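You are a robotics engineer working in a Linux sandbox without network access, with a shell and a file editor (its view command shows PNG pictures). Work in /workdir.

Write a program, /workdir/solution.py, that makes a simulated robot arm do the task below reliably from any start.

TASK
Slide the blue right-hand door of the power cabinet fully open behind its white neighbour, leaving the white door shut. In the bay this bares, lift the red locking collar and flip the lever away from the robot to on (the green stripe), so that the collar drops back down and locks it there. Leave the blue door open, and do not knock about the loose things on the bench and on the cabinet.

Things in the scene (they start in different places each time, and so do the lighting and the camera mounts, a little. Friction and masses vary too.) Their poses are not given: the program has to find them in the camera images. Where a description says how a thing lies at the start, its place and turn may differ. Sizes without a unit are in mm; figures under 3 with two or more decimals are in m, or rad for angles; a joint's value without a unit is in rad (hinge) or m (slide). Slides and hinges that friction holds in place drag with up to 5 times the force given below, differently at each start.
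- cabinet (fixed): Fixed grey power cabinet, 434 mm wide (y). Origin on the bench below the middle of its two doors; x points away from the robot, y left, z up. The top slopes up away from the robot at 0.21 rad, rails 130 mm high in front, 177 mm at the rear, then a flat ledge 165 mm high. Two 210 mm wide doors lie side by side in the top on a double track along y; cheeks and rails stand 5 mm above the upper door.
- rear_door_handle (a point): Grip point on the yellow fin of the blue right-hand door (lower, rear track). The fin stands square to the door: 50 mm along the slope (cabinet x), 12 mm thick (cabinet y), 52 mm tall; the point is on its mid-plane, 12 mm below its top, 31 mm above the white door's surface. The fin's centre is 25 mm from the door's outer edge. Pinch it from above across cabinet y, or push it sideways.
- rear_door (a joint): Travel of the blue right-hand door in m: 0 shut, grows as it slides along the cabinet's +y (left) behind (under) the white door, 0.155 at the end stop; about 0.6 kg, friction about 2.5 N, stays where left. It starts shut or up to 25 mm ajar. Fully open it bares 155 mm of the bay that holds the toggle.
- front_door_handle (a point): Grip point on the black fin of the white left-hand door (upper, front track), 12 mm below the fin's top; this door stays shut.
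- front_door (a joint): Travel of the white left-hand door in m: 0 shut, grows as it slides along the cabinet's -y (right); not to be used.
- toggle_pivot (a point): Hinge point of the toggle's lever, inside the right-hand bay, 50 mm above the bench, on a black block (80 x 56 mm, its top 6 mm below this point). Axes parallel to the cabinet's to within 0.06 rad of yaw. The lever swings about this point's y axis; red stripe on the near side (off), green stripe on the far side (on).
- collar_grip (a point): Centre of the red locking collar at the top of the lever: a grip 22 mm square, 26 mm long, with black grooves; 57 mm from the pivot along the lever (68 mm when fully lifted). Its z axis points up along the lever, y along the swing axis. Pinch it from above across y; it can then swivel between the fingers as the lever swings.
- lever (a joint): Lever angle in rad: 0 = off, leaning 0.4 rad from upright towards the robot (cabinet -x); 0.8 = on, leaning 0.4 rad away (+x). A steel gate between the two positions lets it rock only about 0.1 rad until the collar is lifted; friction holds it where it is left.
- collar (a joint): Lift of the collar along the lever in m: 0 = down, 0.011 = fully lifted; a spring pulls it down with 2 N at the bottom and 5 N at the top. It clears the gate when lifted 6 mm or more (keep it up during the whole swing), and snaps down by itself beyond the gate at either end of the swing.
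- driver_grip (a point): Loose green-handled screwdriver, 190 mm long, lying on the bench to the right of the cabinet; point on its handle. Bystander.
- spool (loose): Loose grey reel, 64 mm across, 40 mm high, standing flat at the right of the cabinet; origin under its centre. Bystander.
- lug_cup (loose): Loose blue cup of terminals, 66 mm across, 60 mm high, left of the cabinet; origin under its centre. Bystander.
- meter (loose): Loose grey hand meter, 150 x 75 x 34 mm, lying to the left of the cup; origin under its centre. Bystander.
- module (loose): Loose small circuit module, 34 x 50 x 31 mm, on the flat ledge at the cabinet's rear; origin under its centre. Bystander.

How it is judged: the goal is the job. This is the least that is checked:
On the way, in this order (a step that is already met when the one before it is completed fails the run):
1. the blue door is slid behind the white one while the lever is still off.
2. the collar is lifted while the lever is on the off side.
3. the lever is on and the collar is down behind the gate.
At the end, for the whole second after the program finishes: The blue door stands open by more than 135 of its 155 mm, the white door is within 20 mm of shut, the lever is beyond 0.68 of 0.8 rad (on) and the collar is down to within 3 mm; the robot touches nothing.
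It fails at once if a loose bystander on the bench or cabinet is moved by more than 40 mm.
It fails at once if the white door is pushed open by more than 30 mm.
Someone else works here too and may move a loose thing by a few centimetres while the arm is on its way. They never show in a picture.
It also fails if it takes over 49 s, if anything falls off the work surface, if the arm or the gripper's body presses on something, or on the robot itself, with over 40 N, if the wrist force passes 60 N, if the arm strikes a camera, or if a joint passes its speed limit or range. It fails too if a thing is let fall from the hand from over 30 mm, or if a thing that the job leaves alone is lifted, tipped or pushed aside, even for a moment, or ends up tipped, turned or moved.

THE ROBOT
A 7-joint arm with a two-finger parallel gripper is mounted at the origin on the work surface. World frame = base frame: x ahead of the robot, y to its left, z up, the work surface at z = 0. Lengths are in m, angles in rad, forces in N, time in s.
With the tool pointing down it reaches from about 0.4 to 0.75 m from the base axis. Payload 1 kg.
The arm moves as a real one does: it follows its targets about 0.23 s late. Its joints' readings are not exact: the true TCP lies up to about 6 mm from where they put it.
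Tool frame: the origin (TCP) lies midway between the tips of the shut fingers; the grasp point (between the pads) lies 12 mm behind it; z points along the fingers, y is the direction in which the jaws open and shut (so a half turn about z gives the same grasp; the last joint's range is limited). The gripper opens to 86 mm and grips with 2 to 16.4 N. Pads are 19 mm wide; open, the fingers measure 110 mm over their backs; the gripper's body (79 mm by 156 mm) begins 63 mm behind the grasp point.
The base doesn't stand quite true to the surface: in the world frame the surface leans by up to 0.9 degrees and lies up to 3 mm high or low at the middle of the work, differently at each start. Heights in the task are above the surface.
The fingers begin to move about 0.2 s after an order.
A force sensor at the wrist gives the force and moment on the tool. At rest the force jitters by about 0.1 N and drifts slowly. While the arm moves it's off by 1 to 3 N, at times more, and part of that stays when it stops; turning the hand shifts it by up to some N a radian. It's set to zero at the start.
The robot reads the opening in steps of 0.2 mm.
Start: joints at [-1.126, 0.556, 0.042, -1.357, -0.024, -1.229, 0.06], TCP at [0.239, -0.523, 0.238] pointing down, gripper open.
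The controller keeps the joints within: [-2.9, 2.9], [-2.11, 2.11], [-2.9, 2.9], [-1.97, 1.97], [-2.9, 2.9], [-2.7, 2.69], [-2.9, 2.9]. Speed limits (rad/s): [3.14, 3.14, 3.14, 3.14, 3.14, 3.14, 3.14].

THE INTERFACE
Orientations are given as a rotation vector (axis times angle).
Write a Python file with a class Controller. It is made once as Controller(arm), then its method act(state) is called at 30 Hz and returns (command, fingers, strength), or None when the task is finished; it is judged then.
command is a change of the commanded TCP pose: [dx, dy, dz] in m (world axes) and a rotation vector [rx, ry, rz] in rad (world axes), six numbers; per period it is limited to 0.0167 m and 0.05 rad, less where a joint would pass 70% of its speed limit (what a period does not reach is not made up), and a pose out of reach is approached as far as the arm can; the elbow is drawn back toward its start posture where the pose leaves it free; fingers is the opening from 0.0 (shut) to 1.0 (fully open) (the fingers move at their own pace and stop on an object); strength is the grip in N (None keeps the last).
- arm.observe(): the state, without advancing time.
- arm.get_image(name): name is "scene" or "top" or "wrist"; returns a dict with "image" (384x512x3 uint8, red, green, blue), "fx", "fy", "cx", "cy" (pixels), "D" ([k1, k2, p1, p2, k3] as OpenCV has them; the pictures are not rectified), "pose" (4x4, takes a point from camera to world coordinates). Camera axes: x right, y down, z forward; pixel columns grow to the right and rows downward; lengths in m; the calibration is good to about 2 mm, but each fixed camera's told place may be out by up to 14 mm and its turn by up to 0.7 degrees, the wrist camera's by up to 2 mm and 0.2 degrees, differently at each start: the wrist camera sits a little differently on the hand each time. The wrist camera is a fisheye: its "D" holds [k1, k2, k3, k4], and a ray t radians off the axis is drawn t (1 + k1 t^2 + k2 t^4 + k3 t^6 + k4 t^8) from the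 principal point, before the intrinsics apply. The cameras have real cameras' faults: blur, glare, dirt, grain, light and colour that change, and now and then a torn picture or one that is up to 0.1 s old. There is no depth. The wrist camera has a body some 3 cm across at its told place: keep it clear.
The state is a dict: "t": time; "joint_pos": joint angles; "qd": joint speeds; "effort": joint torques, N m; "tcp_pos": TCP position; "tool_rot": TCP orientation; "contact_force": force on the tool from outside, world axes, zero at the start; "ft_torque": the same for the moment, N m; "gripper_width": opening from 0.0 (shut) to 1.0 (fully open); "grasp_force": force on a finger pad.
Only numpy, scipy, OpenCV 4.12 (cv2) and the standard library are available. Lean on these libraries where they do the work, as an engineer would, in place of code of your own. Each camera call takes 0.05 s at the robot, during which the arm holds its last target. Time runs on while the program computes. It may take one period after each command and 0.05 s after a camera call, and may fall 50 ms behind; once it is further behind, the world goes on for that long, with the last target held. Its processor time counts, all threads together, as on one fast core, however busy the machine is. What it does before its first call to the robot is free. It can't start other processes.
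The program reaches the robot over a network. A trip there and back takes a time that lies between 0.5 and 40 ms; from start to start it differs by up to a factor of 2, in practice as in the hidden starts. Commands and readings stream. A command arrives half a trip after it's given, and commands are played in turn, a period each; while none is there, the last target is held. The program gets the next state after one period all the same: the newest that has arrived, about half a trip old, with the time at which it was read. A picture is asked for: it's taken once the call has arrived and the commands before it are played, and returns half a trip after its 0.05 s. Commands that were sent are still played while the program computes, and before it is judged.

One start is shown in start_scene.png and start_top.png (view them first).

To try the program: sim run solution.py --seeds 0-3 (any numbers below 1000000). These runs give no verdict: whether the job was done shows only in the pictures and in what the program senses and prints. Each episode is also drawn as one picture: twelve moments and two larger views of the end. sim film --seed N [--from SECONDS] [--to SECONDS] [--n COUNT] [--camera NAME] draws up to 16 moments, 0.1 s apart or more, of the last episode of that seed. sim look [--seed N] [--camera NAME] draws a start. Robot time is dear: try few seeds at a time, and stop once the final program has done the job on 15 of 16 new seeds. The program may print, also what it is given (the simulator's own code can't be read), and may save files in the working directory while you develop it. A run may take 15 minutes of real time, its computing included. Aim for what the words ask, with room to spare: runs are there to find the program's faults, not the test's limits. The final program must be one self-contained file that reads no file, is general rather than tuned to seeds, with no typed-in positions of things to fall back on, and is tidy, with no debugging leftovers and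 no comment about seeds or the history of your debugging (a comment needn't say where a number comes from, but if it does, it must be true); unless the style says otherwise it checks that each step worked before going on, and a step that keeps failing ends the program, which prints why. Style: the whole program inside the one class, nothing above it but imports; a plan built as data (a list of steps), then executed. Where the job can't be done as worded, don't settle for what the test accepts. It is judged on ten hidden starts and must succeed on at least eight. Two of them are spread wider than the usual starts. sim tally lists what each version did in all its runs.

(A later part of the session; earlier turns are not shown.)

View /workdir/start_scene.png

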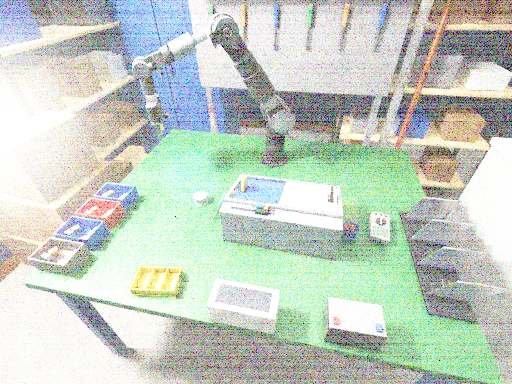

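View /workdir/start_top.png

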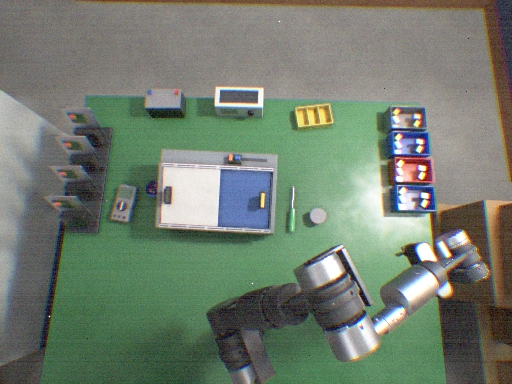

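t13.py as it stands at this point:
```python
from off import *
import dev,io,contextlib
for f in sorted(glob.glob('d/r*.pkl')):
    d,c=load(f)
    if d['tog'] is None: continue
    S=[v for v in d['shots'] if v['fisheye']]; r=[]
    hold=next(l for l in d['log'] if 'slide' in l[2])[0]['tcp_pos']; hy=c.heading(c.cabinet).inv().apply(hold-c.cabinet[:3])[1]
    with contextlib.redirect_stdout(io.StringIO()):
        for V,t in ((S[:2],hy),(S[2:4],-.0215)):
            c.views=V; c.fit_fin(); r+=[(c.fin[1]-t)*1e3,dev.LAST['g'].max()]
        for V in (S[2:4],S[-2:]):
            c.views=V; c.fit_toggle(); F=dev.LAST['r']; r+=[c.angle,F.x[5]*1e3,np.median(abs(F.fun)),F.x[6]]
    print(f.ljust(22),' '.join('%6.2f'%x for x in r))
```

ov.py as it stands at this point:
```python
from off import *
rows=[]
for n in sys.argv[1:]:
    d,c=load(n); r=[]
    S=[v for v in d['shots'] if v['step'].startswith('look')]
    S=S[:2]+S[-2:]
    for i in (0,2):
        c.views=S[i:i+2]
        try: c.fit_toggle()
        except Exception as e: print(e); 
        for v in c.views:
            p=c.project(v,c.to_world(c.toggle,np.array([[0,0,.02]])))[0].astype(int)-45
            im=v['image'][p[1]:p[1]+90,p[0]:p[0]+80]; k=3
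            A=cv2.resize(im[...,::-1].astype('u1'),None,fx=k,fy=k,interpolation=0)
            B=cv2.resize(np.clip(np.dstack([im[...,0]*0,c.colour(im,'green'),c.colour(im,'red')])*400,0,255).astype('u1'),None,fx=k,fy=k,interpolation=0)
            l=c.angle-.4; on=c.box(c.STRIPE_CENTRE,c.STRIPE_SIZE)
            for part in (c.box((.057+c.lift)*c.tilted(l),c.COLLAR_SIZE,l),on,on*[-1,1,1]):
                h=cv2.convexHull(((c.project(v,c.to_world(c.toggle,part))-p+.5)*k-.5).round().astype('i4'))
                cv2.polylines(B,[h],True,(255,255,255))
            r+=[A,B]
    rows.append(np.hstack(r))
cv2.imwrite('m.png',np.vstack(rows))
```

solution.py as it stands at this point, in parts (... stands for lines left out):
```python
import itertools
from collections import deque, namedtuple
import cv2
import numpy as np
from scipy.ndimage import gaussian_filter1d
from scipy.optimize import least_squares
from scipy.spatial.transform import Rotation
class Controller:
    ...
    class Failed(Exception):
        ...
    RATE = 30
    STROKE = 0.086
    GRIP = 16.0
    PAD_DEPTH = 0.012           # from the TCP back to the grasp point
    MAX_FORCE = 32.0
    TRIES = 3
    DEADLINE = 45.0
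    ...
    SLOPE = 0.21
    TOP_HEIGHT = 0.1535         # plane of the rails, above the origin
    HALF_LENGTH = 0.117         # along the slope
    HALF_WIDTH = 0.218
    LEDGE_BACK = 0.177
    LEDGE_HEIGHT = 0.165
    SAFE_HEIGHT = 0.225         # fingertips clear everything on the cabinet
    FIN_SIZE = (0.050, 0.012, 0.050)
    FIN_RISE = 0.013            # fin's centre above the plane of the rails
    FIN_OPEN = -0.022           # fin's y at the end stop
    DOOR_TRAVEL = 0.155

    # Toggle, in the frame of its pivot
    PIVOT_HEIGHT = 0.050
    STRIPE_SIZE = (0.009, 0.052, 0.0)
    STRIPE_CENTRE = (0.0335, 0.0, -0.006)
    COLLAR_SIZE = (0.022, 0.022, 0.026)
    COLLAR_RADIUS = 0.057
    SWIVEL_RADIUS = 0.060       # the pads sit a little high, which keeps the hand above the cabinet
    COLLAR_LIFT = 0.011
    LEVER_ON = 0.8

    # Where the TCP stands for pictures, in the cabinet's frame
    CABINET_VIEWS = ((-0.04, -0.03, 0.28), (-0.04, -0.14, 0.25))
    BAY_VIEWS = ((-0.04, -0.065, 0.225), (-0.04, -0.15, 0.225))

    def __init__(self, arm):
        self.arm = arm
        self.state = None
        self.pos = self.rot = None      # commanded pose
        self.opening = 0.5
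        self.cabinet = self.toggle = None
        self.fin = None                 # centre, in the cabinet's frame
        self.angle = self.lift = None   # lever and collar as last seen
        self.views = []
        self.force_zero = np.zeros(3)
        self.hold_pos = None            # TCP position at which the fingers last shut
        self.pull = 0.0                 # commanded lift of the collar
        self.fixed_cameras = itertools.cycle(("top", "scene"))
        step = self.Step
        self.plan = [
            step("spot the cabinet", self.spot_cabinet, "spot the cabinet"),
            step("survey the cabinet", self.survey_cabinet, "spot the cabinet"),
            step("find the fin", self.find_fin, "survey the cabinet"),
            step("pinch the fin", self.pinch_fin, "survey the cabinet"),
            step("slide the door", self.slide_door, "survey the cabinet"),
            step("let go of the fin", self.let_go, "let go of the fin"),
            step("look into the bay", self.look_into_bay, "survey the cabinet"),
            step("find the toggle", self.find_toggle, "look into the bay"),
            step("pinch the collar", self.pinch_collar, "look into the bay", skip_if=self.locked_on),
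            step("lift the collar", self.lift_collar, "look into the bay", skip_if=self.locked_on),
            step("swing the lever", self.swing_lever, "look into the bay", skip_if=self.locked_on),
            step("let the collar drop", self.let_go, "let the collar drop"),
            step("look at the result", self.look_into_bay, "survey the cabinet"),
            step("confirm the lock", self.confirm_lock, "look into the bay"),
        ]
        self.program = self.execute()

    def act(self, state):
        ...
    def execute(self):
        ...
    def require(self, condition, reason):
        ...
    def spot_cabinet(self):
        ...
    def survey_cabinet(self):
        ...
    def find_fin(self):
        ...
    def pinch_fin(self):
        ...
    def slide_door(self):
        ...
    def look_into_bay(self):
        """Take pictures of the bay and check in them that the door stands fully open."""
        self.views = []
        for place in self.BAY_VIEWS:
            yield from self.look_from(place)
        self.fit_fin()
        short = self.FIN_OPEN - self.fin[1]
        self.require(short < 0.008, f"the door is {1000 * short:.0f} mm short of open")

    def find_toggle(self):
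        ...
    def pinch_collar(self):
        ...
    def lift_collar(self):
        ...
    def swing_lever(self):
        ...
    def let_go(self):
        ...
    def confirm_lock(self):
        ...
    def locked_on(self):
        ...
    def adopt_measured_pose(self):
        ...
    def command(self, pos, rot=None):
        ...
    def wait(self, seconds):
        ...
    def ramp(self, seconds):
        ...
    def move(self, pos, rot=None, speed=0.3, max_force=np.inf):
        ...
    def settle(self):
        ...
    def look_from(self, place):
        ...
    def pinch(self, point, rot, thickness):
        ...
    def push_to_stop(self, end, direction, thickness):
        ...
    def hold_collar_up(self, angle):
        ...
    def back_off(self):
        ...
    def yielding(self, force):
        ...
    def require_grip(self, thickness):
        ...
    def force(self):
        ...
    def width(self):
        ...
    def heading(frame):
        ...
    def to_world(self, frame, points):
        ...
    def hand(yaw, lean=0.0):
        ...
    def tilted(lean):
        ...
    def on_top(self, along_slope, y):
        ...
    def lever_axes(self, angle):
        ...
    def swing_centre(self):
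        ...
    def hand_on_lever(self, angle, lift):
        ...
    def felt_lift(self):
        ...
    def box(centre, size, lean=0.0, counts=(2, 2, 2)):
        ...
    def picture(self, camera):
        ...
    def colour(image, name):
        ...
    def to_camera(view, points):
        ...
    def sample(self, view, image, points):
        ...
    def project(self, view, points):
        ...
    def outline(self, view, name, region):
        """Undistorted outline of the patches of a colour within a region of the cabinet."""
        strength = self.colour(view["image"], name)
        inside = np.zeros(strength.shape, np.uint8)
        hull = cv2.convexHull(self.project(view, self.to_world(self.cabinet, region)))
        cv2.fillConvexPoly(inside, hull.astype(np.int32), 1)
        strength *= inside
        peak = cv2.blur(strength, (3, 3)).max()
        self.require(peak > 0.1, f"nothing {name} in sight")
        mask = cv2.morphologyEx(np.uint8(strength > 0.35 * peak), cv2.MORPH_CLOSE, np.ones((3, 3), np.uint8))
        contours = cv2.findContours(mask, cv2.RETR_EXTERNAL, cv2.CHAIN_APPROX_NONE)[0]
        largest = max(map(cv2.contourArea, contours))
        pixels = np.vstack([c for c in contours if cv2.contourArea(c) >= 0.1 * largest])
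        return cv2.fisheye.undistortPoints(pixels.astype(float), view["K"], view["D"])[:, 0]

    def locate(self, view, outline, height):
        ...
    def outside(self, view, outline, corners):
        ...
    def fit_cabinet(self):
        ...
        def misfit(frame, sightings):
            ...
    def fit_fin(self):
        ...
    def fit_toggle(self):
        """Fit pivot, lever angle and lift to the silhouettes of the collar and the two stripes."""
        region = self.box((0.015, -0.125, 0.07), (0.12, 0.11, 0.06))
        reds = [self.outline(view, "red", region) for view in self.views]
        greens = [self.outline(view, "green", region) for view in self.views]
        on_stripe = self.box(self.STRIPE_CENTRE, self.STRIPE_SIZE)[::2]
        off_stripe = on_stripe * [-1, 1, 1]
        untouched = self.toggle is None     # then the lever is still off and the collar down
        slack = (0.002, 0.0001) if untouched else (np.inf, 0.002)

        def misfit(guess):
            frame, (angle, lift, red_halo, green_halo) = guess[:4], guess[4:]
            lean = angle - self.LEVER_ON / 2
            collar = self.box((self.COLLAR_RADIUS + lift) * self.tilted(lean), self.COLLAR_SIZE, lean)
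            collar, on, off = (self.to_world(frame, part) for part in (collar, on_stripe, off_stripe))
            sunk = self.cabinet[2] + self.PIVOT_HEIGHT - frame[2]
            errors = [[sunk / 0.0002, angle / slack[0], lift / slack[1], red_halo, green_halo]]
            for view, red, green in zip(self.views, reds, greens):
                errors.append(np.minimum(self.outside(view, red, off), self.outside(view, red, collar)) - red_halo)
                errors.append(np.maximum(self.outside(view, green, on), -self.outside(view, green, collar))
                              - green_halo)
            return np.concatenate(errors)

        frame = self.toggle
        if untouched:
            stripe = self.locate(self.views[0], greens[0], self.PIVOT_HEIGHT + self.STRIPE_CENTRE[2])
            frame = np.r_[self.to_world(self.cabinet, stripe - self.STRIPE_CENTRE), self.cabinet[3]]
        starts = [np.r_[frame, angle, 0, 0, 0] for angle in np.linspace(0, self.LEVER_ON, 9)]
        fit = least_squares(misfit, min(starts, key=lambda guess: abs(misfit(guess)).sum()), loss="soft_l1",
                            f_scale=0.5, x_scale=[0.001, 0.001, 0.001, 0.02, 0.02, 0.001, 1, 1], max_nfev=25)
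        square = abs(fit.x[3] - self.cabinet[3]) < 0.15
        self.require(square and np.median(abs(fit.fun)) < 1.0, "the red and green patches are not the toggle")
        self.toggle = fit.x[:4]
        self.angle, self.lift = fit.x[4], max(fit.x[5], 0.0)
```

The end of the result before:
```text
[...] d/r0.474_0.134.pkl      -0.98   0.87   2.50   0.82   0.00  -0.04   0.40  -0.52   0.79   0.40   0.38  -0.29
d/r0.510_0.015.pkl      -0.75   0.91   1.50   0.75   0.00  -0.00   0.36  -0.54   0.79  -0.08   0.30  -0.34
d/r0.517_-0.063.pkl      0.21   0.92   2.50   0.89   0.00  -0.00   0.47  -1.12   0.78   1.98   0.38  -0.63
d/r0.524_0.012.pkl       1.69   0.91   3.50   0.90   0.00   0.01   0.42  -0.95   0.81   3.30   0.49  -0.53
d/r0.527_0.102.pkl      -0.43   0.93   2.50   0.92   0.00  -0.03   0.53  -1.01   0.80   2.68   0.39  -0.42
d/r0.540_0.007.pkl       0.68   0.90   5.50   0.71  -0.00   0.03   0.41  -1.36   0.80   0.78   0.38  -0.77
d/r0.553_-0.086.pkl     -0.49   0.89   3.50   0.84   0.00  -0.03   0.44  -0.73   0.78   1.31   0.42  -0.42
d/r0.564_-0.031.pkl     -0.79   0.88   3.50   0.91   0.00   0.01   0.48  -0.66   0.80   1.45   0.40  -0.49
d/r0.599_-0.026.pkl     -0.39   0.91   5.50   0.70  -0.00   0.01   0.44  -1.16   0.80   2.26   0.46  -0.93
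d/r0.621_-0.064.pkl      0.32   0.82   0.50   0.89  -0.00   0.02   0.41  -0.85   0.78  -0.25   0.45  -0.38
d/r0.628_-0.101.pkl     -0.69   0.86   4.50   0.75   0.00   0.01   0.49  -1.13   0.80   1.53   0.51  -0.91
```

```bash
cd /workdir; python3 - <<'E'
s=open('solution.py').read()
def rep(a,b):
    global s
    assert s.count(a)==1,a
    s=s.replace(a,b)
rep("short < 0.008","short < 0.005")
rep("self.project(view, self.to_world(self.cabinet, region))","self.project(view, region)")
rep("within a region of the cabinet","within the hull of some world points")
a=s.index('        region = self.box((0.015'); b=s.index('        on_stripe = ')
s=s[:a]+'''        bay = self.to_world(self.cabinet, self.box(*self.BAY))
        greens = [self.outline(view, "green", bay) for view in self.views]
        untouched = self.toggle is None     # then the lever is still off and the collar down
        start = self.toggle
        if untouched:
            stripe = self.locate(self.views[0], greens[0], self.PIVOT_HEIGHT + self.STRIPE_CENTRE[2])
            start = np.r_[self.to_world(self.cabinet, stripe - self.STRIPE_CENTRE), self.cabinet[3]]
        sweep = self.to_world(start, self.box(*self.LEVER_SWEEP))
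        reds = [self.outline(view, "red", sweep) for view in self.views]
'''+s[b:]
rep('''        untouched = self.toggle is None     # then the lever is still off and the collar down
        slack =''','''        slack =''')
a=s.index('        frame = self.toggle\n'); b=s.index('        square = ')
s=s[:a]+'''        guesses = [np.r_[start, angle, 0, 0, 0] for angle in np.linspace(0, self.LEVER_ON, 9)]
        fit = least_squares(misfit, min(guesses, key=lambda guess: abs(misfit(guess)).sum()), loss="soft_l1",
                            f_scale=0.5, x_scale=[0.001, 0.001, 0.001, 0.02, 0.02, 0.001, 1, 1], max_nfev=25)
'''+s[b:]
rep("    DOOR_TRAVEL = 0.155\n","    DOOR_TRAVEL = 0.155\n    BAY = ((0.01, -0.125, 0.044), (0.16, 0.14, 0.01))   # centre and size, at the level of the stripes\n")
rep("    LEVER_ON = 0.8\n","    LEVER_ON = 0.8\n    LEVER_SWEEP = ((0, 0, 0.034), (0.088, 0.064, 0.08))  # centre and size\n")
open('solution.py','w').write(s)
E
cat solution.py wrap.py > dev.py; python3 t13.py; cat solution.py
cat dev.py > slip.py; cat >> slip.py <<'E'
B2=Controller
class Controller(B2):
    slipped=False
    def require_grip(s,t):
        if s.cur=='swing the lever' and not s.slipped and (s.state['tcp_pos']-s.hold_pos)@s.heading(s.toggle).apply([1,0,0])>.012:
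            s.slipped=True; raise s.Failed('injected')
        super().require_grip(t)
E
sim run slip.py --seeds 115
```

```text
d/r0.410_0.216.pkl      -0.48   0.87   2.50   0.91  -0.00   0.02   0.41  -0.63   0.79   0.45   0.49  -0.41
d/r0.453_0.041.pkl       2.49   0.90   3.50   0.85  -0.00   0.02   0.37  -0.72   0.79   0.89   0.31  -0.23
d/r0.458_0.044.pkl       1.04   0.93   1.50   0.90   0.00  -0.04   0.38  -0.89   0.80   0.62   0.40  -0.51
d/r0.463_-0.108.pkl     -1.47   0.81   5.50   0.76   0.00   0.00   0.49  -0.81   0.81   1.53   0.41  -0.68
d/r0.474_0.134.pkl      -0.98   0.87   2.50   0.82  -0.01   0.01   0.49  -0.08   0.79   0.40   0.38  -0.29
d/r0.510_0.015.pkl      -0.75   0.91   1.50   0.75   0.00  -0.00   0.36  -0.54   0.79  -0.08   0.30  -0.34
d/r0.517_-0.063.pkl      0.21   0.92   2.50   0.89  -0.02   0.08   0.41  -0.81   0.78   1.98   0.38  -0.63
d/r0.524_0.012.pkl       1.69   0.91   3.50   0.90   0.00   0.01   0.42  -0.95   0.81   3.30   0.49  -0.53
d/r0.527_0.102.pkl      -0.43   0.93   2.50   0.92  -0.00   0.04   0.49  -0.58   0.80   2.68   0.39  -0.42
d/r0.540_0.007.pkl       0.68   0.90   5.50   0.71  -0.00   0.03   0.41  -1.36   0.80   0.78   0.38  -0.77
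d/r0.553_-0.086.pkl     -0.49   0.89   3.50   0.84  -0.00   0.02   0.38  -0.54   0.78   1.31   0.42  -0.42
d/r0.564_-0.031.pkl     -0.79   0.88   3.50   0.91   0.00   0.01   0.48  -0.66   0.80   1.45   0.40  -0.49
d/r0.599_-0.026.pkl     -0.39   0.91   5.50   0.70  -0.00   0.01   0.44  -1.16   0.80   2.26   0.46  -0.93
d/r0.621_-0.064.pkl      0.32   0.82   0.50   0.89  -0.00   0.02   0.41  -0.85   0.78  -0.25   0.45  -0.38
d/r0.628_-0.101.pkl     -0.69   0.86   4.50   0.75   0.00   0.01   0.49  -1.13   0.80   1.53   0.51  -0.91
import itertools
from collections import deque, namedtuple

import cv2
import numpy as np
from scipy.ndimage import gaussian_filter1d
from scipy.optimize import least_squares
from scipy.spatial.transform import Rotation


class Controller:
    """Slides the cabinet's blue door open, then lifts the collar and flips the lever to on.

    The plan is a list of steps. A step is a generator of arm commands that raises Failed
    when its own check does not pass. A frame is [x, y, z, yaw] in the world. Units: m, rad, N, s.
    """

    class Failed(Exception):
        """A step did not work; the message says why."""

    Step = namedtuple("Step", "name action retry_from skip_if", defaults=[None])

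    # Robot
    RATE = 30
    STROKE = 0.086
    GRIP = 16.0
    PAD_DEPTH = 0.012           # from the TCP back to the grasp point
    MAX_FORCE = 32.0
    TRIES = 3
    DEADLINE = 45.0

    # Cabinet, in its own frame
    SLOPE = 0.21
    TOP_HEIGHT = 0.1535         # plane of the rails, above the origin
    HALF_LENGTH = 0.117         # along the slope
    HALF_WIDTH = 0.218
    LEDGE_BACK = 0.177
    LEDGE_HEIGHT = 0.165
    SAFE_HEIGHT = 0.225         # fingertips clear everything on the cabinet
    FIN_SIZE = (0.050, 0.012, 0.050)
    FIN_RISE = 0.013            # fin's centre above the plane of the rails
    FIN_OPEN = -0.022           # fin's y at the end stop
    DOOR_TRAVEL = 0.155
    BAY = ((0.01, -0.125, 0.044), (0.16, 0.14, 0.01))   # centre and size, at the level of the stripes

    # Toggle, in the frame of its pivot
    PIVOT_HEIGHT = 0.050
    STRIPE_SIZE = (0.009, 0.052, 0.0)
    STRIPE_CENTRE = (0.0335, 0.0, -0.006)
    COLLAR_SIZE = (0.022, 0.022, 0.026)
    COLLAR_RADIUS = 0.057
    SWIVEL_RADIUS = 0.060       # the pads sit a little high, which keeps the hand above the cabinet
    COLLAR_LIFT = 0.011
    LEVER_ON = 0.8
    LEVER_SWEEP = ((0, 0, 0.034), (0.088, 0.064, 0.08))  # centre and size

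    # Where the TCP stands for pictures, in the cabinet's frame
    CABINET_VIEWS = ((-0.04, -0.03, 0.28), (-0.04, -0.14, 0.25))
    BAY_VIEWS = ((-0.04, -0.065, 0.225), (-0.04, -0.15, 0.225))

    def __init__(self, arm):
        self.arm = arm
        self.state = None
        self.pos = self.rot = None      # commanded pose
        self.opening = 0.5
        self.cabinet = self.toggle = None
        self.fin = None                 # centre, in the cabinet's frame
        self.angle = self.lift = None   # lever and collar as last seen
        self.views = []
        self.force_zero = np.zeros(3)
        self.hold_pos = None            # TCP position at which the fingers last shut
        self.pull = 0.0                 # commanded lift of the collar
        self.fixed_cameras = itertools.cycle(("top", "scene"))
        step = self.Step
        self.plan = [
            step("spot the cabinet", self.spot_cabinet, "spot the cabinet"),
            step("survey the cabinet", self.survey_cabinet, "spot the cabinet"),
            step("find the fin", self.find_fin, "survey the cabinet"),
            step("pinch the fin", self.pinch_fin, "survey the cabinet"),
            step("slide the door", self.slide_door, "survey the cabinet"),
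            step("let go of the fin", self.let_go, "let go of the fin"),
            step("look into the bay", self.look_into_bay, "survey the cabinet"),
            step("find the toggle", self.find_toggle, "look into the bay"),
            step("pinch the collar", self.pinch_collar, "look into the bay", skip_if=self.locked_on),
            step("lift the collar", self.lift_collar, "look into the bay", skip_if=self.locked_on),
            step("swing the lever", self.swing_lever, "look into the bay", skip_if=self.locked_on),
            step("let the collar drop", self.let_go, "let the collar drop"),
            step("look at the result", self.look_into_bay, "survey the cabinet"),
            step("confirm the lock", self.confirm_lock, "look into the bay"),
        ]
        self.program = self.execute()

    def act(self, state):
        self.state = state
        command = next(self.program, None)
        return None if command is None else (command, self.opening, self.GRIP)

    def execute(self):
        """Run the plan; after a failed step, back off and resume from its retry point."""
        self.adopt_measured_pose()
        names = [step.name for step in self.plan]
        failures = dict.fromkeys(names, 0)
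        index = 0
        while index < len(self.plan):
            step = self.plan[index]
            try:
                if not (step.skip_if and step.skip_if()):
                    for command in step.action():
                        yield command
                        self.require(self.state["t"] < self.DEADLINE, "out of time")
                index += 1
            except self.Failed as reason:
                print(f"Could not {step.name}: {reason}.")
                failures[step.name] += 1
                yield from self.back_off()
                if failures[step.name] >= self.TRIES or self.state["t"] >= self.DEADLINE:
                    print("Giving up.")
                    return
                index = names.index(step.retry_from)
        print("Done: the blue door is open and the lever is locked on.")

    def require(self, condition, reason):
        if not condition:
            raise self.Failed(reason)

    # ------------------------------------------------------------------ steps

    def spot_cabinet(self):
        """Rough pose from a fixed camera: a blue square with a white one on its left."""
        yield from self.wait(0.1)
        view = self.picture(next(self.fixed_cameras))
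        cell = 0.006
        x, y = np.meshgrid(np.arange(0.1, 0.95, cell), np.arange(-0.6, 0.6, cell), indexing="ij")
        grid = np.dstack([x, y, np.full_like(x, self.TOP_HEIGHT)])
        plan_view = self.sample(view, cv2.GaussianBlur(view["image"], (0, 0), 1), grid)
        haze = np.percentile(plan_view.min(axis=2), 3)
        plan_view = np.maximum(plan_view - haze, 0)
        in_reach = (abs(np.hypot(x, y) - 0.575) < 0.225) & (abs(y) < x)
        blue = np.clip(self.colour(plan_view, "blue") / 0.18, 0, 1)
        white = plan_view.min(axis=2) / (np.percentile(plan_view.min(axis=2), 99) + 1)
        u, v = np.mgrid[-40:41, -40:41] * cell
        candidates = []
        for yaw in np.arange(-1.1, 1.1, 0.03):
            ahead, left = u * np.cos(yaw) + v * np.sin(yaw), v * np.cos(yaw) - u * np.sin(yaw)
            door = ((abs(ahead) < 0.1) & (abs(left - 0.1) < 0.1)).astype(np.float32)
            door /= door.sum()
            score = in_reach * (cv2.filter2D(white - blue, -1, door)
                                + cv2.filter2D(blue - white / 2, -1, cv2.flip(door, -1)))
            best = score.argmax()
            candidates.append((score.flat[best], x.flat[best], y.flat[best], 0.0, yaw))
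        score, *frame = max(candidates)
        self.require(score > 0.8, "no blue door beside a white one in the picture")
        self.cabinet = np.array(frame)

    def survey_cabinet(self):
        self.views = []
        for place in self.CABINET_VIEWS:
            yield from self.look_from(place)
            self.fit_cabinet()

    def find_fin(self):
        yield from self.wait(0.1)
        self.fit_fin()

    def pinch_fin(self):
        above_centre = self.FIN_SIZE[2] / 2 - 0.013
        point = self.to_world(self.cabinet, self.fin + above_centre * self.tilted(-self.SLOPE))
        yield from self.pinch(point, self.hand(self.cabinet[3]), self.FIN_SIZE[1])

    def slide_door(self):
        """Draw the door along its track, yielding across it, until it meets the end stop."""
        along = self.heading(self.cabinet).apply([0, 1, 0])
        travel = self.FIN_OPEN - (self.hold_pos - self.cabinet[:3]) @ along
        start, give = self.pos, np.zeros(3)
        for share in self.ramp(abs(travel) / 0.09):
            across = self.force() - (self.force() @ along) * along
            give += self.yielding(across)
            yield self.command(start + share * (travel - 0.004) * along + give)
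            self.require_grip(self.FIN_SIZE[1])
        yield from self.push_to_stop(self.hold_pos + travel * along, along, self.FIN_SIZE[1])

    def look_into_bay(self):
        """Take pictures of the bay and check in them that the door stands fully open."""
        self.views = []
        for place in self.BAY_VIEWS:
            yield from self.look_from(place)
        self.fit_fin()
        short = self.FIN_OPEN - self.fin[1]
        self.require(short < 0.005, f"the door is {1000 * short:.0f} mm short of open")

    def find_toggle(self):
        yield from self.wait(0.1)
        self.fit_toggle()

    def pinch_collar(self):
        """Lean the hand with the cabinet's slope, as far as the elbow allows at this reach."""
        point = self.toggle[:3] + (self.SWIVEL_RADIUS + self.lift) * self.lever_axes(self.angle)[0]
        lean = np.clip((0.445 - np.hypot(*point[:2])) / 0.32, -0.12, 0.1)
        yield from self.pinch(point, self.hand(self.toggle[3], lean), self.COLLAR_SIZE[1])

    def lift_collar(self):
        """Lift to just short of the top stop, where the stiff arm would pull the pads off."""
        self.pull = self.COLLAR_LIFT - 0.001
        yield from self.move(self.hand_on_lever(self.angle, self.pull), speed=0.03, max_force=self.MAX_FORCE)
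        yield from self.wait(0.35)
        for _ in range(2 * self.RATE):
            if self.felt_lift() > 0.0085:
                break
            yield self.hold_collar_up(self.angle)
        self.require_grip(self.COLLAR_SIZE[1])
        self.require(self.felt_lift() > 0.007, f"the collar rose only {1000 * self.felt_lift():.0f} mm")

    def swing_lever(self):
        """Follow the lever's arc with the collar up, then feel for the end stop."""
        for share in self.ramp(2.2):
            yield self.hold_collar_up(self.angle + share * (self.LEVER_ON - self.angle))
            self.require_grip(self.COLLAR_SIZE[1])
        yield from self.push_to_stop(self.hand_on_lever(self.LEVER_ON, self.pull),
                                     self.lever_axes(self.LEVER_ON)[1], self.COLLAR_SIZE[1])

    def let_go(self):
        yield from self.back_off()
        self.require(self.width() > 0.03, "the fingers did not open")

    def confirm_lock(self):
        yield from self.find_toggle()
        self.require(self.locked_on(), f"lever at {self.angle:.2f} rad, collar {1000 * self.lift:.0f} mm up")

    def locked_on(self):
        return self.angle > 0.72 and self.lift < 0.005

    # ----------------------------------------------------------------- motion

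    def adopt_measured_pose(self):
        self.pos = np.array(self.state["tcp_pos"])
        self.rot = Rotation.from_rotvec(self.state["tool_rot"])

    def command(self, pos, rot=None):
        """The command that takes the commanded pose to the given one."""
        rot = self.rot if rot is None else rot
        change = np.r_[pos - self.pos, (rot * self.rot.inv()).as_rotvec()]
        self.pos, self.rot = pos, rot
        return change

    def wait(self, seconds):
        for _ in range(round(seconds * self.RATE)):
            yield np.zeros(6)

    def ramp(self, seconds):
        """Smooth shares from 0 to 1, at a peak pace that would take the given time."""
        time = np.linspace(0, 1, int(1.5 * max(seconds, 0.25) * self.RATE) + 1)[1:]
        return time ** 2 * (3 - 2 * time)

    def move(self, pos, rot=None, speed=0.3, max_force=np.inf):
        """Go to a pose on an arc about the base, so that long moves do not cut inside the arm's reach."""
        start, facing = self.pos, self.rot
        first, last = (np.array([np.hypot(x, y), np.arctan2(y, x), z]) for x, y, z in (start, pos))
        turn = np.zeros(3) if rot is None else (rot * facing.inv()).as_rotvec()
        for share in self.ramp(max(np.linalg.norm(pos - start) / speed, np.linalg.norm(turn) / 1.0)):
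            reach, bearing, height = first + share * (last - first)
            yield self.command(np.array([reach * np.cos(bearing), reach * np.sin(bearing), height]),
                               Rotation.from_rotvec(share * turn) * facing)
            self.require(np.linalg.norm(self.force()) < max_force, "the hand ran into something")

    def settle(self):
        """Wait until the arm has caught up with its commands and stands still."""
        yield from self.wait(0.2)
        trail = deque(maxlen=7)
        for _ in range(self.RATE):
            yield np.zeros(6)
            trail.append(self.state["tcp_pos"])
            if len(trail) == trail.maxlen and np.ptp(trail, axis=0).max() < 0.0006:
                break

    def look_from(self, place):
        yield from self.move(self.to_world(self.cabinet, place), self.hand(self.cabinet[3]))
        yield from self.settle()
        if np.linalg.norm(self.state["tcp_pos"] - self.pos) > 0.0025:
            self.adopt_measured_pose()
        self.force_zero = np.array(self.state["contact_force"])
        self.views.append(self.picture("wrist"))

    def pinch(self, point, rot, thickness):
        """Come down on a point with the grasp point and shut the fingers on it."""
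        fingers = rot.apply([0, 0, 1])
        goal = point + self.PAD_DEPTH * fingers
        self.opening = (thickness + 0.026) / self.STROKE
        yield from self.move(np.r_[goal[:2], self.to_world(self.cabinet, [0, 0, self.SAFE_HEIGHT])[2]], rot)
< truncated 28 characters >(goal + [0, 0, 0.012], speed=0.12, max_force=12)
        yield from self.move(goal, speed=0.03, max_force=12)
        yield from self.settle()
        miss = np.linalg.norm(self.state["tcp_pos"] - goal)
        self.require(miss < 0.006, f"the hand stopped {1000 * miss:.0f} mm from its goal")
        self.force_zero = np.array(self.state["contact_force"])
        self.opening = 0.0
        yield from self.wait(0.7)
        self.require_grip(thickness)
        self.hold_pos = np.array(self.state["tcp_pos"])

    def push_to_stop(self, end, direction, thickness):
        """Creep on until the hand stalls near the TCP position at which the end stop should be."""
        left = deque(maxlen=16)
        while len(left) < left.maxlen or left[-10] - left[-1] > 0.0006 or left[-1] > 0.004:
            yield self.command(self.pos + direction * 0.012 / self.RATE)
            left.append((end - self.state["tcp_pos"]) @ direction)
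            self.require_grip(thickness)
            self.require(left[-1] > -0.012, "there was no end stop")

    def hold_collar_up(self, angle):
        """Command for a lever angle; the lift is trimmed to make up for sag and to just outpull the spring."""
        tension = -self.force() @ self.lever_axes(angle)[0]
        sag = max(0.0095 - self.felt_lift(), 0.0)
        self.pull = np.clip(self.pull + self.yielding(6.0 - tension) + 1.5 * sag / self.RATE, 0.007, 0.020)
        return self.command(self.hand_on_lever(angle, self.pull))

    def back_off(self):
        """Take the load off the hand, open the fingers and rise clear of the cabinet."""
        if self.opening == 0.0:
            yield from self.move(np.array(self.state["tcp_pos"]))
            self.opening = (self.width() + 0.026) / self.STROKE
            yield from self.wait(0.5)
        if self.cabinet is not None:
            yield from self.move(np.r_[self.pos[:2], max(self.pos[2], self.cabinet[2] + self.SAFE_HEIGHT)],
                                 speed=0.2)

    def yielding(self, force):
        """How far to give way to a force in one period."""
        return 0.0004 * force / self.RATE

    def require_grip(self, thickness):
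        self.require(abs(self.width() - thickness) < 0.005, f"the fingers are {1000 * self.width():.0f} mm apart")
        self.require(np.linalg.norm(self.force()) < self.MAX_FORCE, "it resists too much")

    def force(self):
        return self.state["contact_force"] - self.force_zero

    def width(self):
        return self.state["gripper_width"] * self.STROKE

    # --------------------------------------------------------------- geometry

    @staticmethod
    def heading(frame):
        return Rotation.from_rotvec([0, 0, frame[3]])

    def to_world(self, frame, points):
        return np.asarray(points) @ self.heading(frame).as_matrix().T + frame[:3]

    @staticmethod
    def hand(yaw, lean=0.0):
        """Tool pointing down, jaws across the frame's y, the wrist leaning towards its +x."""
        return Rotation.from_euler("ZYX", [yaw, lean, np.pi])

    @staticmethod
    def tilted(lean):
        """The upward unit vector, leaning towards +x."""
        return np.array([np.sin(lean), 0, np.cos(lean)])

    def on_top(self, along_slope, y):
        """Points in the plane of the rails, in the cabinet's frame."""
        u, y = np.broadcast_arrays(along_slope, y)
        return np.stack([u * np.cos(self.SLOPE), y, self.TOP_HEIGHT + u * np.sin(self.SLOPE)], axis=-1)

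    def lever_axes(self, angle):
        """World directions up along the lever and onward along its swing."""
        lean = angle - self.LEVER_ON / 2
        return self.heading(self.toggle).apply([self.tilted(lean), self.tilted(lean + np.pi / 2)])

    def swing_centre(self):
        """Centre of the arc on which the TCP travels while it holds the collar."""
        return self.hold_pos - (self.SWIVEL_RADIUS + self.lift) * self.lever_axes(self.angle)[0]

    def hand_on_lever(self, angle, lift):
        """TCP position that brings the pinched collar to a lever angle and a lift."""
        return self.swing_centre() + (self.SWIVEL_RADIUS + lift) * self.lever_axes(angle)[0]

    def felt_lift(self):
        """Lift of the pinched collar according to the arm's own position."""
        return np.linalg.norm(self.state["tcp_pos"] - self.swing_centre()) - self.SWIVEL_RADIUS

    @staticmethod
    def box(centre, size, lean=0.0, counts=(2, 2, 2)):
        """A grid of points filling a box that leans towards +x; by default its corners."""
        grid = np.array(list(np.ndindex(counts))) / np.subtract(counts, 1) - 0.5
        return Rotation.from_rotvec([0, lean, 0]).apply(grid * size) + centre

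    # ----------------------------------------------------------------- vision

    def picture(self, camera):
        """Median of three frames, which drops a torn one and calms the grain."""
        frames = [self.arm.get_image(camera) for _ in range(3)]
        view = dict(frames[-1], fisheye=camera == "wrist")
        view["image"] = np.median([frame["image"] for frame in frames], axis=0).astype(np.float32)
        view["K"] = np.array([[view["fx"], 0, view["cx"]], [0, view["fy"], view["cy"]], [0, 0, 1]])
        return view

    @staticmethod
    def colour(image, name):
        """How strongly each pixel shows a colour, largely regardless of brightness."""
        r, g, b = cv2.split(image)
        excess = {"red": r - (g + b) / 2 - 2 * np.maximum(g - b, 0),
                  "green": g - (r + b) / 2,
                  "blue": b - np.maximum(r, g),
                  "yellow": np.minimum(r, g) - b - abs(r - g) / 2}[name]
        return excess / (np.maximum(np.maximum(r, g), b) + 20)

    @staticmethod
    def to_camera(view, points):
        return (points - view["pose"][:3, 3]) @ view["pose"][:3, :3]

    def sample(self, view, image, points):
        """Values of an image taken from a view, at a two-dimensional grid of world points."""
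        return cv2.remap(image, self.project(view, points), None, cv2.INTER_LINEAR)

    def project(self, view, points):
        lens = cv2.fisheye if view["fisheye"] else cv2
        local = self.to_camera(view, points).reshape(-1, 1, 3)
        pixels = lens.projectPoints(local, np.zeros(3), np.zeros(3), view["K"], view["D"])[0]
        return pixels.reshape(*points.shape[:-1], 2).astype(np.float32)

    def outline(self, view, name, region):
        """Undistorted outline of the patches of a colour within the hull of some world points."""
        strength = self.colour(view["image"], name)
        inside = np.zeros(strength.shape, np.uint8)
        hull = cv2.convexHull(self.project(view, region))
        cv2.fillConvexPoly(inside, hull.astype(np.int32), 1)
        strength *= inside
        peak = cv2.blur(strength, (3, 3)).max()
        self.require(peak > 0.1, f"nothing {name} in sight")
        mask = cv2.morphologyEx(np.uint8(strength > 0.35 * peak), cv2.MORPH_CLOSE, np.ones((3, 3), np.uint8))
        contours = cv2.findContours(mask, cv2.RETR_EXTERNAL, cv2.CHAIN_APPROX_NONE)[0]
        largest = max(map(cv2.contourArea, contours))
        pixels = np.vstack([c for c in contours if cv2.contourArea(c) >= 0.1 * largest])
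        return cv2.fisheye.undistortPoints(pixels.astype(float), view["K"], view["D"])[:, 0]

    def locate(self, view, outline, height):
        """Where the middle of an outline lies in the cabinet's frame, given its height."""
        turn = self.heading(self.cabinet).inv()
        eye = turn.apply(view["pose"][:3, 3] - self.cabinet[:3])
        ray = turn.apply(view["pose"][:3, :3] @ np.r_[outline.mean(axis=0), 1])
        return eye + ray * (height - eye[2]) / ray[2]

    def outside(self, view, outline, corners):
        """Pixels by which outline points lie outside the silhouette of a convex body."""
        local = self.to_camera(view, corners)
        flat = local[:, :2] / local[:, 2:]
        hull = flat[cv2.convexHull(flat.astype(np.float32), returnPoints=False).ravel()]
        sides = np.roll(hull, -1, axis=0) - hull
        normals = sides[:, ::-1] * [1, -1] / np.linalg.norm(sides, axis=1, keepdims=True)
        return view["fx"] * (outline @ normals.T - (hull * normals).sum(axis=1)).max(axis=1)

    def fit_cabinet(self):
        """Fit the cabinet's frame to its four upper edges, which stand out against the green bench."""
        span = np.linspace(-1, 1, 30)
        ledge = np.column_stack(np.broadcast_arrays(self.LEDGE_BACK, 0.2 * span, self.LEDGE_HEIGHT))
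        edges = ((self.on_top(-self.HALF_LENGTH, 0.2 * span), (-1, 0, 0)),
                 (self.on_top(0.1 * span, -self.HALF_WIDTH), (0, -1, 0)),
                 (self.on_top(0.1 * span, self.HALF_WIDTH), (0, 1, 0)),
                 (ledge, (1, 0, 0)))
        greens = [self.colour(cv2.GaussianBlur(view["image"], (0, 0), 0.7), "green") for view in self.views]

        def misfit(frame, sightings):
            errors = []
            for view, ends, rays in sightings:
                normal = np.cross(*(self.to_world(frame, ends) - view["pose"][:3, 3]))
                errors.append(view["fx"] * rays @ normal / np.linalg.norm(normal))
            return np.concatenate(errors + [[frame[2] / 0.005]])

        frame = self.cabinet
        for reach in (0.04, 0.012, 0.006):
            offsets = np.arange(-reach, reach, 0.0005)[:, None]
            sightings = []
            for (view, green), (points, outward) in itertools.product(zip(self.views, greens), edges):
                probes = self.to_world(frame, points[:, None] + offsets * outward)
                profiles = self.sample(view, green, probes)
                rise = gaussian_filter1d(profiles, 3, axis=1, order=1, mode="nearest")
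                hits = probes[np.arange(len(points)), rise.argmax(axis=1)][rise.max(axis=1) > 0.005]
                rays = hits - view["pose"][:3, 3]
                sightings.append((view, points[[0, -1]], rays / np.linalg.norm(rays, axis=1, keepdims=True)))
            fit = least_squares(misfit, frame, args=(sightings,), loss="cauchy", f_scale=120 * reach, x_scale=0.01)
            frame = fit.x
        matched = np.sum(abs(fit.fun) < 1.5) / len(self.views)
        self.require(matched > 40 and abs(frame[2]) < 0.02, "the cabinet's edges do not match")
        self.cabinet = frame

    def fit_fin(self):
        """Find the place along the door's track at which the fin's body covers the most yellow."""
        places = self.FIN_OPEN + np.arange(-self.DOOR_TRAVEL - 0.015, 0.015, 0.001)
        centres = self.on_top(0, places) + self.FIN_RISE * self.tilted(-self.SLOPE)
        body = self.box(0, self.FIN_SIZE, -self.SLOPE, counts=(8, 3, 8))
        points = self.to_world(self.cabinet, centres[:, None] + body)
        white_door = self.to_world(self.cabinet, self.on_top(*np.mgrid[-0.05:0.05:8j, 0.06:0.14:8j]))
        cover = np.zeros(len(places))
        for view in self.views:
            yellow = self.colour(view["image"], "yellow")
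            excess = self.sample(view, yellow, points) - np.median(self.sample(view, yellow, white_door))
            cover += np.sqrt(np.clip((excess - 0.03) / 0.15, 0, 1)).mean(axis=1) / len(self.views)
        self.require(cover.max() > 0.3, "no yellow fin on the door's track")
        self.fin = centres[gaussian_filter1d(cover, 2).argmax()]

    def fit_toggle(self):
        """Fit pivot, lever angle and lift to the silhouettes of the collar and the two stripes."""
        bay = self.to_world(self.cabinet, self.box(*self.BAY))
        greens = [self.outline(view, "green", bay) for view in self.views]
        untouched = self.toggle is None     # then the lever is still off and the collar down
        start = self.toggle
        if untouched:
            stripe = self.locate(self.views[0], greens[0], self.PIVOT_HEIGHT + self.STRIPE_CENTRE[2])
            start = np.r_[self.to_world(self.cabinet, stripe - self.STRIPE_CENTRE), self.cabinet[3]]
        sweep = self.to_world(start, self.box(*self.LEVER_SWEEP))
        reds = [self.outline(view, "red", sweep) for view in self.views]
        on_stripe = self.box(self.STRIPE_CENTRE, self.STRIPE_SIZE)[::2]
        off_stripe = on_stripe * [-1, 1, 1]
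        slack = (0.002, 0.0001) if untouched else (np.inf, 0.002)

        def misfit(guess):
            frame, (angle, lift, red_halo, green_halo) = guess[:4], guess[4:]
            lean = angle - self.LEVER_ON / 2
            collar = self.box((self.COLLAR_RADIUS + lift) * self.tilted(lean), self.COLLAR_SIZE, lean)
            collar, on, off = (self.to_world(frame, part) for part in (collar, on_stripe, off_stripe))
            sunk = self.cabinet[2] + self.PIVOT_HEIGHT - frame[2]
            errors = [[sunk / 0.0002, angle / slack[0], lift / slack[1], red_halo, green_halo]]
            for view, red, green in zip(self.views, reds, greens):
                errors.append(np.minimum(self.outside(view, red, off), self.outside(view, red, collar)) - red_halo)
                errors.append(np.maximum(self.outside(view, green, on), -self.outside(view, green, collar))
                              - green_halo)
            return np.concatenate(errors)

        guesses = [np.r_[start, angle, 0, 0, 0] for angle in np.linspace(0, self.LEVER_ON, 9)]
        fit = least_squares(misfit, min(guesses, key=lambda guess: abs(misfit(guess)).sum()), loss="soft_l1",
                            f_scale=0.5, x_scale=[0.001, 0.001, 0.001, 0.02, 0.02, 0.001, 1, 1], max_nfev=25)
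        square = abs(fit.x[3] - self.cabinet[3]) < 0.15
        self.require(square and np.median(abs(fit.fun)) < 1.0, "the red and green patches are not the toggle")
        self.toggle = fit.x[:4]
        self.angle, self.lift = fit.x[4], max(fit.x[5], 0.0)
seed 115: ran (42.82 s, 0.28 s of it while the program computed)
  peaks (forces smoothed over 0.04 s; joint_speed as a share of its limit): {'wrist_N': 12.16, 'joint_speed': 0.19}
  printed:
    4.5 cab [ 0.5269  0.1014 -0.0088 -0.0046] [ 0.0129  0.0114 -0.0088 -0.0446] n 107 med 0.16 in 0.96
    6.4 cab [ 0.5268  0.1021 -0.0086 -0.0039] [-0.0001  0.0007  0.0002  0.0007] n 213 med 0.24 in 0.98
    6.6 fin [-0.0027 -0.168   0.1662] cover 0.93
    17.0 fin [-0.0027 -0.019   0.1662] cover 0.92
    17.3 tog [-0.0107 -0.1357  0.0501] -0.015 [-0.0024  0.     -0.5784 -0.1581] n 363 med 0.49 in 0.88
    Could not swing the lever: injected.
    27.9 fin [-0.0027 -0.019   0.1662] cover 0.93
    28.1 tog [-0.0103 -0.1354  0.05  ] -0.015 [ 0.3138  0.0058 -0.7225 -0.1401] n 327 med 0.41 in 0.95
    41.2 fin [-0.0027 -0.019   0.1662] cover 0.93
    41.5 tog [-0.0104 -0.1355  0.05  ] -0.003 [ 0.7991  0.0028 -0.4638 -0.2251] n 406 med 0.43 in 0.96
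    Done: the blue door is open and the lever is locked on.
    file 0.527_0.102 q4 -1.89 {'survey the cabinet': 4.5, 'slide the door': 9.5, 'let go of the fin': 10.6, 'pinch the collar': 4.4, 'lift the collar': 6.3, 'swing the lever': 12.2, 'let the collar drop': 12.3}
seed 115 drawn, picture: /workdir/pics/film_25_115.png
1 run
```

```bash
cd /workdir; python3 - <<'E'
s=open('solution.py').read()
a="        strength *= inside\n"; assert a in s
s=s.replace(a,"        strength = (strength - np.median(strength[inside > 0])) * inside\n")
open('solution.py','w').write(s)
E
cat solution.py wrap.py > dev.py; python3 t13.py | cut -c1-22,51-
```

```text
d/r0.410_0.216.pkl      -0.00   0.02   0.39  -0.62   0.79   0.53   0.52  -0.39
d/r0.453_0.041.pkl      -0.00   0.02   0.38  -0.63   0.79   0.72   0.29  -0.18
d/r0.458_0.044.pkl       0.00  -0.02   0.34  -0.70   0.81  -0.68   0.41  -0.26
d/r0.463_-0.108.pkl      0.00   0.00   0.49  -0.79   0.81   1.52   0.39  -0.67
d/r0.474_0.134.pkl      -0.00  -0.00   0.39  -0.39   0.79   0.62   0.37  -0.35
d/r0.510_0.015.pkl       0.00  -0.00   0.38  -0.53   0.80  -0.20   0.32  -0.34
d/r0.517_-0.063.pkl     -0.05   0.03   0.38  -0.10   0.79   0.43   0.54  -0.14
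d/r0.524_0.012.pkl       0.00   0.00   0.40  -0.81   0.81   1.47   0.53  -0.13
d/r0.527_0.102.pkl      -0.03   0.03   0.40  -0.04   0.82   0.01   0.59   0.12
d/r0.540_0.007.pkl       0.00   0.00   0.37  -0.87   0.80   0.72   0.36  -0.56
d/r0.553_-0.086.pkl     -0.00   0.03   0.38  -0.52   0.78   1.16   0.43  -0.40
d/r0.564_-0.031.pkl      0.00   0.00   0.47  -0.55   0.80   1.51   0.40  -0.33
d/r0.599_-0.026.pkl      0.00   0.01   0.39  -1.08   0.80   1.63   0.47  -0.80
d/r0.621_-0.064.pkl     -0.00   0.02   0.39  -0.84   0.78  -0.61   0.42  -0.33
d/r0.628_-0.101.pkl      0.00  -0.00   0.42  -0.92   0.81   1.29   0.59  -0.75
```

```bash
cd /workdir; sed -i 's/- 2 \* np.maximum(g - b, 0)/- 2.5 * np.maximum(g - b, 0)/; s/strength > 0.35 \* peak/strength > 0.38 * peak/' solution.py; cat solution.py wrap.py > dev.py; python3 t13.py | cut -c1-22,51-; python3 ov.py 0.517_-0.063 0.527_0.102 0.621_-0.064 >/dev/null
```

View /workdir/m.png

```text
d/r0.410_0.216.pkl      -0.00   0.02   0.38  -0.64   0.80   0.52   0.51  -0.45
d/r0.453_0.041.pkl      -0.00   0.03   0.40  -0.71   0.79   0.79   0.31  -0.24
d/r0.458_0.044.pkl       0.00  -0.02   0.34  -0.74   0.81  -0.18   0.39  -0.37
d/r0.463_-0.108.pkl      0.00   0.00   0.51  -0.92   0.80   1.81   0.40  -0.74
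d/r0.474_0.134.pkl       0.00  -0.03   0.35  -0.60   0.79   0.73   0.36  -0.36
d/r0.510_0.015.pkl       0.00  -0.00   0.36  -0.56   0.79   0.31   0.30  -0.41
d/r0.517_-0.063.pkl     -0.01   0.08   0.40  -0.68   0.78   1.57   0.38  -0.53
d/r0.524_0.012.pkl       0.00   0.01   0.40  -0.90   0.81   2.27   0.62  -0.29
d/r0.527_0.102.pkl      -0.03   0.02   0.46  -0.07   0.80   2.08   0.39  -0.40
d/r0.540_0.007.pkl       0.00   0.00   0.36  -0.99   0.80   1.00   0.35  -0.62
d/r0.553_-0.086.pkl     -0.00   0.02   0.38  -0.59   0.78   1.45   0.43  -0.44
d/r0.564_-0.031.pkl      0.00   0.01   0.49  -0.64   0.80   1.49   0.40  -0.40
d/r0.599_-0.026.pkl     -0.00   0.02   0.39  -1.14   0.80   2.05   0.42  -0.85
d/r0.621_-0.064.pkl     -0.00   0.02   0.42  -0.85   0.78  -0.31   0.46  -0.39
d/r0.628_-0.101.pkl      0.00   0.00   0.44  -1.02   0.80   1.43   0.48  -0.88
```

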